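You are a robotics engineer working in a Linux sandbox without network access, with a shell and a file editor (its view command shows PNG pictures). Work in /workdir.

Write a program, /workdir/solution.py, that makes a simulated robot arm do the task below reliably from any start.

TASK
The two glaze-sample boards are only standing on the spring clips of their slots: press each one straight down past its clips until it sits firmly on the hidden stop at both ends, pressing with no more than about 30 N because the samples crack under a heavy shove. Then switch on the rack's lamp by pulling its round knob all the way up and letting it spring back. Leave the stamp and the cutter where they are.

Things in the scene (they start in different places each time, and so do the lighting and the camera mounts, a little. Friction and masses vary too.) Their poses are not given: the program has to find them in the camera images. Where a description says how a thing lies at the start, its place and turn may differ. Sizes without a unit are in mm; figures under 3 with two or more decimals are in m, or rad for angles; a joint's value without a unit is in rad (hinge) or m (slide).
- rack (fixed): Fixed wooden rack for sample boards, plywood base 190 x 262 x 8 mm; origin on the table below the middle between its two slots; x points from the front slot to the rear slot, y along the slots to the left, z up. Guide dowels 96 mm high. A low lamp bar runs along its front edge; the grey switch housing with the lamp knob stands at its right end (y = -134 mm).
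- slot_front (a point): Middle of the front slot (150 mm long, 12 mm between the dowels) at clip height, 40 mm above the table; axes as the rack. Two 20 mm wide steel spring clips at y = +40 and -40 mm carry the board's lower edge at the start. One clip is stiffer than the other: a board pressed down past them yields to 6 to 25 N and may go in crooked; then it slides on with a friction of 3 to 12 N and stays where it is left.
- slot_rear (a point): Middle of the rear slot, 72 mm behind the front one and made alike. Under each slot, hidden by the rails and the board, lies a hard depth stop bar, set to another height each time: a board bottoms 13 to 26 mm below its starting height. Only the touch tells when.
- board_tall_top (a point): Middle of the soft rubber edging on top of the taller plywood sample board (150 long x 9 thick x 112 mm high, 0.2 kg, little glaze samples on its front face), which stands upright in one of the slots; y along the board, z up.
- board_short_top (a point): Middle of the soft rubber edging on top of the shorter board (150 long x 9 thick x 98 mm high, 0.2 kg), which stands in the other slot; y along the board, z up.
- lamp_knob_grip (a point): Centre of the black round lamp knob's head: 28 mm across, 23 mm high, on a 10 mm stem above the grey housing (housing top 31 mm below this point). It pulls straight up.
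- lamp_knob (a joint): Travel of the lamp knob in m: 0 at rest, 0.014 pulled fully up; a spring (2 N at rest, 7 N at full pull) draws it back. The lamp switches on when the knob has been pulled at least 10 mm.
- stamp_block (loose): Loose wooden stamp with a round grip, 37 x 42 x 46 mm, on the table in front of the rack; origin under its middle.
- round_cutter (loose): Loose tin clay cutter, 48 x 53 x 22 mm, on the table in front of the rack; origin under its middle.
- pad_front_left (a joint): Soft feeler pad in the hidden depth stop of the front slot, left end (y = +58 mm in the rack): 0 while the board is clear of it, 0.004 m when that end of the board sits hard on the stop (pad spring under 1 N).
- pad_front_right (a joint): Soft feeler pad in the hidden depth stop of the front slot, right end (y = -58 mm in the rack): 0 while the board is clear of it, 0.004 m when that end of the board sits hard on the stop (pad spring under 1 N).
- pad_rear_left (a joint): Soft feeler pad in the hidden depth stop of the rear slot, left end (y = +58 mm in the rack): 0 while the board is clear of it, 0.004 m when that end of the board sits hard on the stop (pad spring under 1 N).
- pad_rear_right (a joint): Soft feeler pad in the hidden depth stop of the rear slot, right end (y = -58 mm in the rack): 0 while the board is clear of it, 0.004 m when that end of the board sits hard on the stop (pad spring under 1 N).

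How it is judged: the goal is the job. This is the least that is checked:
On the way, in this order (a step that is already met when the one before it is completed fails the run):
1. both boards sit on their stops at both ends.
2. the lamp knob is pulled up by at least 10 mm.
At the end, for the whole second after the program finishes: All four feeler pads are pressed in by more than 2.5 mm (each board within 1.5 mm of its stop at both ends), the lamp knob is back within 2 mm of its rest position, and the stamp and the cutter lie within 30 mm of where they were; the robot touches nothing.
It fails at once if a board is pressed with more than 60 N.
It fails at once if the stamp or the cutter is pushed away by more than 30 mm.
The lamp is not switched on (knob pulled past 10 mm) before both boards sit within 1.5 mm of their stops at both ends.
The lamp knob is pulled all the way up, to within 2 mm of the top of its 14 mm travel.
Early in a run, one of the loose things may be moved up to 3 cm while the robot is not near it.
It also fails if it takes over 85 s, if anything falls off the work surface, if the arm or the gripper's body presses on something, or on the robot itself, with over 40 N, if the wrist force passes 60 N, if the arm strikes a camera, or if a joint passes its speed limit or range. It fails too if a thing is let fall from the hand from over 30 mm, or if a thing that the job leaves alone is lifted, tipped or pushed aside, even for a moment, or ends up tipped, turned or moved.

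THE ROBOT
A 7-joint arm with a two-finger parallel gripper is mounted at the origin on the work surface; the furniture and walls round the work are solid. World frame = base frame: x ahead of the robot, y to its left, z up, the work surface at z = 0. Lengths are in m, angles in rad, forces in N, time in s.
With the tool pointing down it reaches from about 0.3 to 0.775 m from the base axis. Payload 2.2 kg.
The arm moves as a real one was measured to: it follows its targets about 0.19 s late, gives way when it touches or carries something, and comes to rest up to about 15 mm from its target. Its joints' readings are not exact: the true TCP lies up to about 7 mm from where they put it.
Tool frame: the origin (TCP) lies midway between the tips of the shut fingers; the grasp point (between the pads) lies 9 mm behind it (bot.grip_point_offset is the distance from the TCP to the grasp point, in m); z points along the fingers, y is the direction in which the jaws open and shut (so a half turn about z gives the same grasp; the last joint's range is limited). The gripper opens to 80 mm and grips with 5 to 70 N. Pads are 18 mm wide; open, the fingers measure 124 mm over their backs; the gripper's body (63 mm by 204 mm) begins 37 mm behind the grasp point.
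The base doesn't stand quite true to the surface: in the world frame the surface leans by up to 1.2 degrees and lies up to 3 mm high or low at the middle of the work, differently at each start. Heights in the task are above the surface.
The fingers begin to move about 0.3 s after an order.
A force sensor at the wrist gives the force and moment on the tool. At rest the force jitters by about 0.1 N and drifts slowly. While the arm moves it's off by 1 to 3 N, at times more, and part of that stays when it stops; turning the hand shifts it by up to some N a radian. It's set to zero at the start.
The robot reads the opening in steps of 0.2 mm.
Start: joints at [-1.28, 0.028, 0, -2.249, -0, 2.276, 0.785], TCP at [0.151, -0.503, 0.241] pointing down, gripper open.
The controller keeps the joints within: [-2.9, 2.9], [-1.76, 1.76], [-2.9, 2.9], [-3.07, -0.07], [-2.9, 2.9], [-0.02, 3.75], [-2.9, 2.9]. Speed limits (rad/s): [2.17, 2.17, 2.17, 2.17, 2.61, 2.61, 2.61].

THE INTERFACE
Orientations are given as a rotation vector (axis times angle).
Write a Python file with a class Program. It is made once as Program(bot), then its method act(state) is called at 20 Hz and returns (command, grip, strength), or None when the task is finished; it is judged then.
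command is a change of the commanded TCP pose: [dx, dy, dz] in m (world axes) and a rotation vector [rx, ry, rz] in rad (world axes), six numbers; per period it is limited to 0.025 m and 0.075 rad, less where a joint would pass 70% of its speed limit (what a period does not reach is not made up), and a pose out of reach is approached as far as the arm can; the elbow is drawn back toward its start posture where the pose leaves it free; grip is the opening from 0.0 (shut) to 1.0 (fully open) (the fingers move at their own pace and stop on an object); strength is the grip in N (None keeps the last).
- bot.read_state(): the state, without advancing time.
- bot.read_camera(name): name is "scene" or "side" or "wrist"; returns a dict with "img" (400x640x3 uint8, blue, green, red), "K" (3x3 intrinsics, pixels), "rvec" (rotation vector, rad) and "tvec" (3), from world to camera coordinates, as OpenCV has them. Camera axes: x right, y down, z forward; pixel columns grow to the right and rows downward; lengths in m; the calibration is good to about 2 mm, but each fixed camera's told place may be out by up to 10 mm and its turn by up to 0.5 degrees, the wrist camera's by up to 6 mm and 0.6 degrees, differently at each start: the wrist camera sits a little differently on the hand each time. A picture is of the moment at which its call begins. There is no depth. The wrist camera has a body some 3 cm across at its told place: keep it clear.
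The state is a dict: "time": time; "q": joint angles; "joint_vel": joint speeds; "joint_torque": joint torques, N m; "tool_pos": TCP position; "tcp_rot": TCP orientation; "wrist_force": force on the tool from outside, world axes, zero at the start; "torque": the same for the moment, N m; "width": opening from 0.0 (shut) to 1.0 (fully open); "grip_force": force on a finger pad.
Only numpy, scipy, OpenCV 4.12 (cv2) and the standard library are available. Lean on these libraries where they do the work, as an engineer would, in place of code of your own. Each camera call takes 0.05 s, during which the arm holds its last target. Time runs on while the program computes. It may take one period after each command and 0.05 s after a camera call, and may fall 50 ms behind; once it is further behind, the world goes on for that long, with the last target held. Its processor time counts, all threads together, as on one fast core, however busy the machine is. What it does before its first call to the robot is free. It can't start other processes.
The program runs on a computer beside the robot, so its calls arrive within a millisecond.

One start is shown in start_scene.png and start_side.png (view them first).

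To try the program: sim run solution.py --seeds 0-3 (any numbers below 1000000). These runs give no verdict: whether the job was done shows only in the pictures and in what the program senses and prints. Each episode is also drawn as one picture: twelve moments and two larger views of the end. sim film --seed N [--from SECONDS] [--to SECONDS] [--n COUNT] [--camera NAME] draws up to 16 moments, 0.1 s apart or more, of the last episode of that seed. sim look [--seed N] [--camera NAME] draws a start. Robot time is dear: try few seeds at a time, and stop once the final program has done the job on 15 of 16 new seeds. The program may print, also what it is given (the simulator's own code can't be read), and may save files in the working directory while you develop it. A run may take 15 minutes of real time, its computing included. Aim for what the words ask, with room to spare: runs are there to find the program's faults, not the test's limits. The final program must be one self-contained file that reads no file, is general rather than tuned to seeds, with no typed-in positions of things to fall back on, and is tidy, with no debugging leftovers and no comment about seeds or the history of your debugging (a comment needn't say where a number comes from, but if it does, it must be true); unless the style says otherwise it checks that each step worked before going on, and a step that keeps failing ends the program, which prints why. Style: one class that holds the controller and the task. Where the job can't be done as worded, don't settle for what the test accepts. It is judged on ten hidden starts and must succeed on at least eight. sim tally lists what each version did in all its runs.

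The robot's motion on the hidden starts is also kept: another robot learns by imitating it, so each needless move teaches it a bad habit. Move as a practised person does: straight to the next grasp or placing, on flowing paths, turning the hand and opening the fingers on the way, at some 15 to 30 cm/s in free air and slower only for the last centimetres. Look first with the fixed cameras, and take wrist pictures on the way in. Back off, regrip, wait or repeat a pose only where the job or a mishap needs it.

View /workdir/start_scene.png

View /workdir/start_side.png

```bash
cd /workdir; ls -la; sim --help; sim run --help; sim look --help; sim film --help; nproc; python3 -c "import cv2,scipy;print(cv2.__version__,scipy.__version__)"
```

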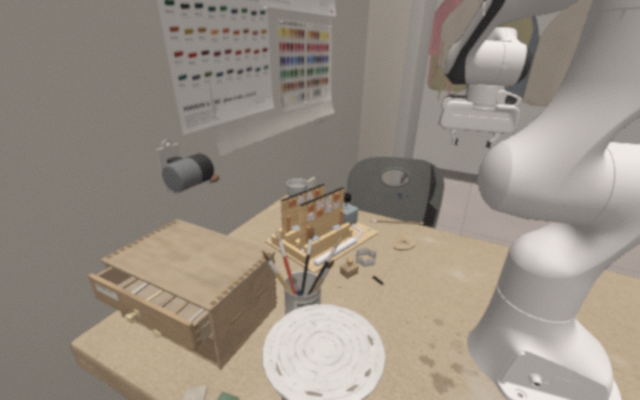

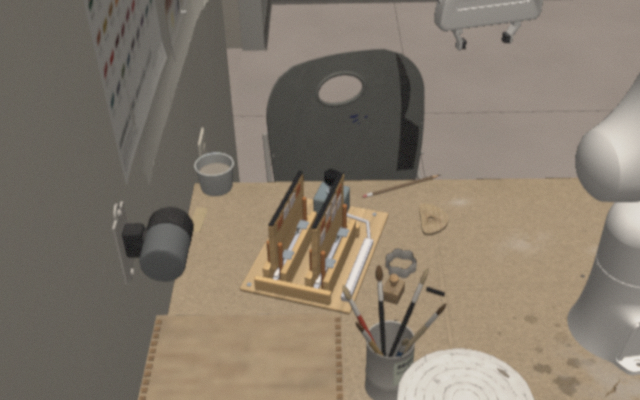

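```text
total 700
drwxr-xr-x  3 agent agent   4096 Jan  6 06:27 .
drwxr-xr-x 23 root  root    4096 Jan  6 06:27 ..
drwxr-xr-x  2 agent agent   4096 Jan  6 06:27 pics
-rw-r--r--  1 agent agent 344579 Jan  1  1970 start_scene.png
-rw-r--r--  1 agent agent 353313 Jan  1  1970 start_side.png
usage: sim [-h] {run,look,film,tally} ...

positional arguments:
  {run,look,film,tally}

options:
  -h, --help            show this help message and exit
usage: sim run [-h] [--seeds SEEDS] [--film] program

positional arguments:
  program

options:
  -h, --help     show this help message and exit
  --seeds SEEDS
  --film
usage: sim look [-h] [--seed SEED] [--camera CAMERA]

options:
  -h, --help       show this help message and exit
  --seed SEED
  --camera CAMERA
usage: sim film [-h] [--seed SEED] [--from START] [--to STOP] [--n N]
                [--camera CAMERA]

options:
  -h, --help       show this help message and exit
  --seed SEED
  --from START
  --to STOP
  --n N
  --camera CAMERA
4
4.12.0 1.16.1
```

```bash
cd /workdir; mkdir -p data; cat > grab.py <<'E'
import numpy as np, pickle, os, glob
class Program:
    def __init__(s,bot):
        s.bot=bot
    def act(s,st):
        d={n:s.bot.read_camera(n) for n in ("scene","side","wrist")}
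        d['st']=st
        import time
        pickle.dump(d,open('/workdir/data/g_%d.pkl'%(time.time()*1e6%1e12),'wb'))
        np.set_printoptions(precision=4,suppress=True)
        import cv2
        for n in ("scene","side","wrist"):
            R=cv2.Rodrigues(np.array(d[n]['rvec']))[0]
            print(n,np.array(d[n]['K']).ravel(),-R.T@np.array(d[n]['tvec']).ravel(),R.ravel())
        print(st, dir(s.bot))
        return None
E
sim run grab.py --seeds 0-1; ls -la data pics
```

```text
seed 0: ran (1.45 s)
  peaks (forces smoothed over 0.04 s; joint_speed as a share of its limit): {'wrist_N': 0.07, 'joint_speed': 0.0}
  printed:
    scene [323.4389   0.     323.0056   0.     323.4389 202.1708   0.       0.
       1.    ] [0.1217 0.4834 0.495 ] [-0.908  -0.4182 -0.026  -0.17    0.4244 -0.8894  0.383  -0.8031 -0.4564]
    side [794.5262   0.     316.5459   0.     794.5262 202.062    0.       0.
       1.    ] [0.4449 0.8485 0.9471] [-1.     -0.0058 -0.0066  0.0015  0.6285 -0.7778  0.0087 -0.7778 -0.6284]
    wrist [398.533    0.     316.8625   0.     398.533  205.1219   0.       0.
       1.    ] [ 0.1767 -0.5762  0.3307] [-0.9578 -0.2876  0.0019 -0.2664  0.8898  0.3704 -0.1082  0.3542 -0.9289]
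    {'time': 0.0, 'q': array([-1.2801,  0.0294,  0.0001, -2.2518, -0.    ,  2.2761,  0.7854]), 'joint_vel': array([-0.0029, -0.0009, -0.0023, -0.0005,  0.0013,  0.0047,  0.0004]), 'joint_torque': array([ -0.1058, -29.4801,  -0.0431,  21.5632,   0.4773,   2.4626,
             0.053 ]), 'tool_pos': array([ 0.1501, -0.5016,  0.2389]), 'tcp_rot': array([-2.5174,  1.8743,  0.0064]), 'wrist_force': array([0., 0., 0.]), 'torque': array([-0.0039, -0.0025, -0.0058]), 'grip_force': 0.0, 'width': 1.0001739130434784} ['MotionError', '__class__', '__delattr__', '__dict__', '__dir__', '__doc__', '__eq__', '__format__', '__ge__', '__getattribute__', '__getstate__', '__gt__', '__hash__', '__init__', '__init_subclass__', '__le__', '__lt__', '__module__', '__ne__', '__new__', '__reduce__', '__reduce_ex__', '__repr__', '__setattr__', '__sizeof__', '__str__', '__subclasshook__', '__weakref__', 'grip_point_offset', 'read_camera', 'read_state']
seed 1: ran (1.45 s)
  peaks (forces smoothed over 0.04 s; joint_speed as a share of its limit): {'wrist_N': 0.05, 'joint_speed': 0.0}
  printed:
    scene [323.4389   0.     323.0056   0.     323.4389 202.1708   0.       0.
       1.    ] [0.1475 0.5089 0.4882] [-0.8854 -0.4646  0.0099 -0.2216  0.4033 -0.8878  0.4085 -0.7883 -0.4601]
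    side [794.5262   0.     316.5459   0.     794.5262 202.062    0.       0.
       1.    ] [0.4781 0.8646 0.9553] [-0.9999  0.0121  0.0121 -0.0019  0.6278 -0.7784 -0.017  -0.7783 -0.6277]
    wrist [398.533    0.     316.8625   0.     398.533  205.1219   0.       0.
       1.    ] [ 0.1767 -0.5762  0.3307] [-0.9578 -0.2876  0.0019 -0.2664  0.8898  0.3704 -0.1082  0.3542 -0.9289]
    {'time': 0.0, 'q': array([-1.2801,  0.0294,  0.0001, -2.2518,  0.    ,  2.2761,  0.7854]), 'joint_vel': array([-0.0025, -0.0002,  0.0031,  0.002 ,  0.0016,  0.0019,  0.0015]), 'joint_torque': array([  0.463 , -29.6079,   0.5166,  21.5159,   0.4899,   2.4584,
             0.0526]), 'tool_pos': array([ 0.1501, -0.5016,  0.2389]), 'tcp_rot': array([-2.5174,  1.8743,  0.0064]), 'wrist_force': array([0., 0., 0.]), 'torque': array([ 0.0057, -0.0131,  0.0039]), 'grip_force': 0.0, 'width': 1.0001739130434784} ['MotionError', '__class__', '__delattr__', '__dict__', '__dir__', '__doc__', '__eq__', '__format__', '__ge__', '__getattribute__', '__getstate__', '__gt__', '__hash__', '__init__', '__init_subclass__', '__le__', '__lt__', '__module__', '__ne__', '__new__', '__reduce__', '__reduce_ex__', '__repr__', '__setattr__', '__sizeof__', '__str__', '__subclasshook__', '__weakref__', 'grip_point_offset', 'read_camera', 'read_state']
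2 run
data:
total 4512
drwxr-xr-x 2 agent agent    4096 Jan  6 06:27 .
drwxr-xr-x 4 agent agent    4096 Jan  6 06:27 ..
-rw-r--r-- 1 agent agent 2305626 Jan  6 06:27 g_216869955011.pkl
-rw-r--r-- 1 agent agent 2305626 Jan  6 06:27 g_216870171989.pkl

pics:
total 8
drwxr-xr-x 2 agent agent 4096 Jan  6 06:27 .
drwxr-xr-x 4 agent agent 4096 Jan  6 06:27 ..
```

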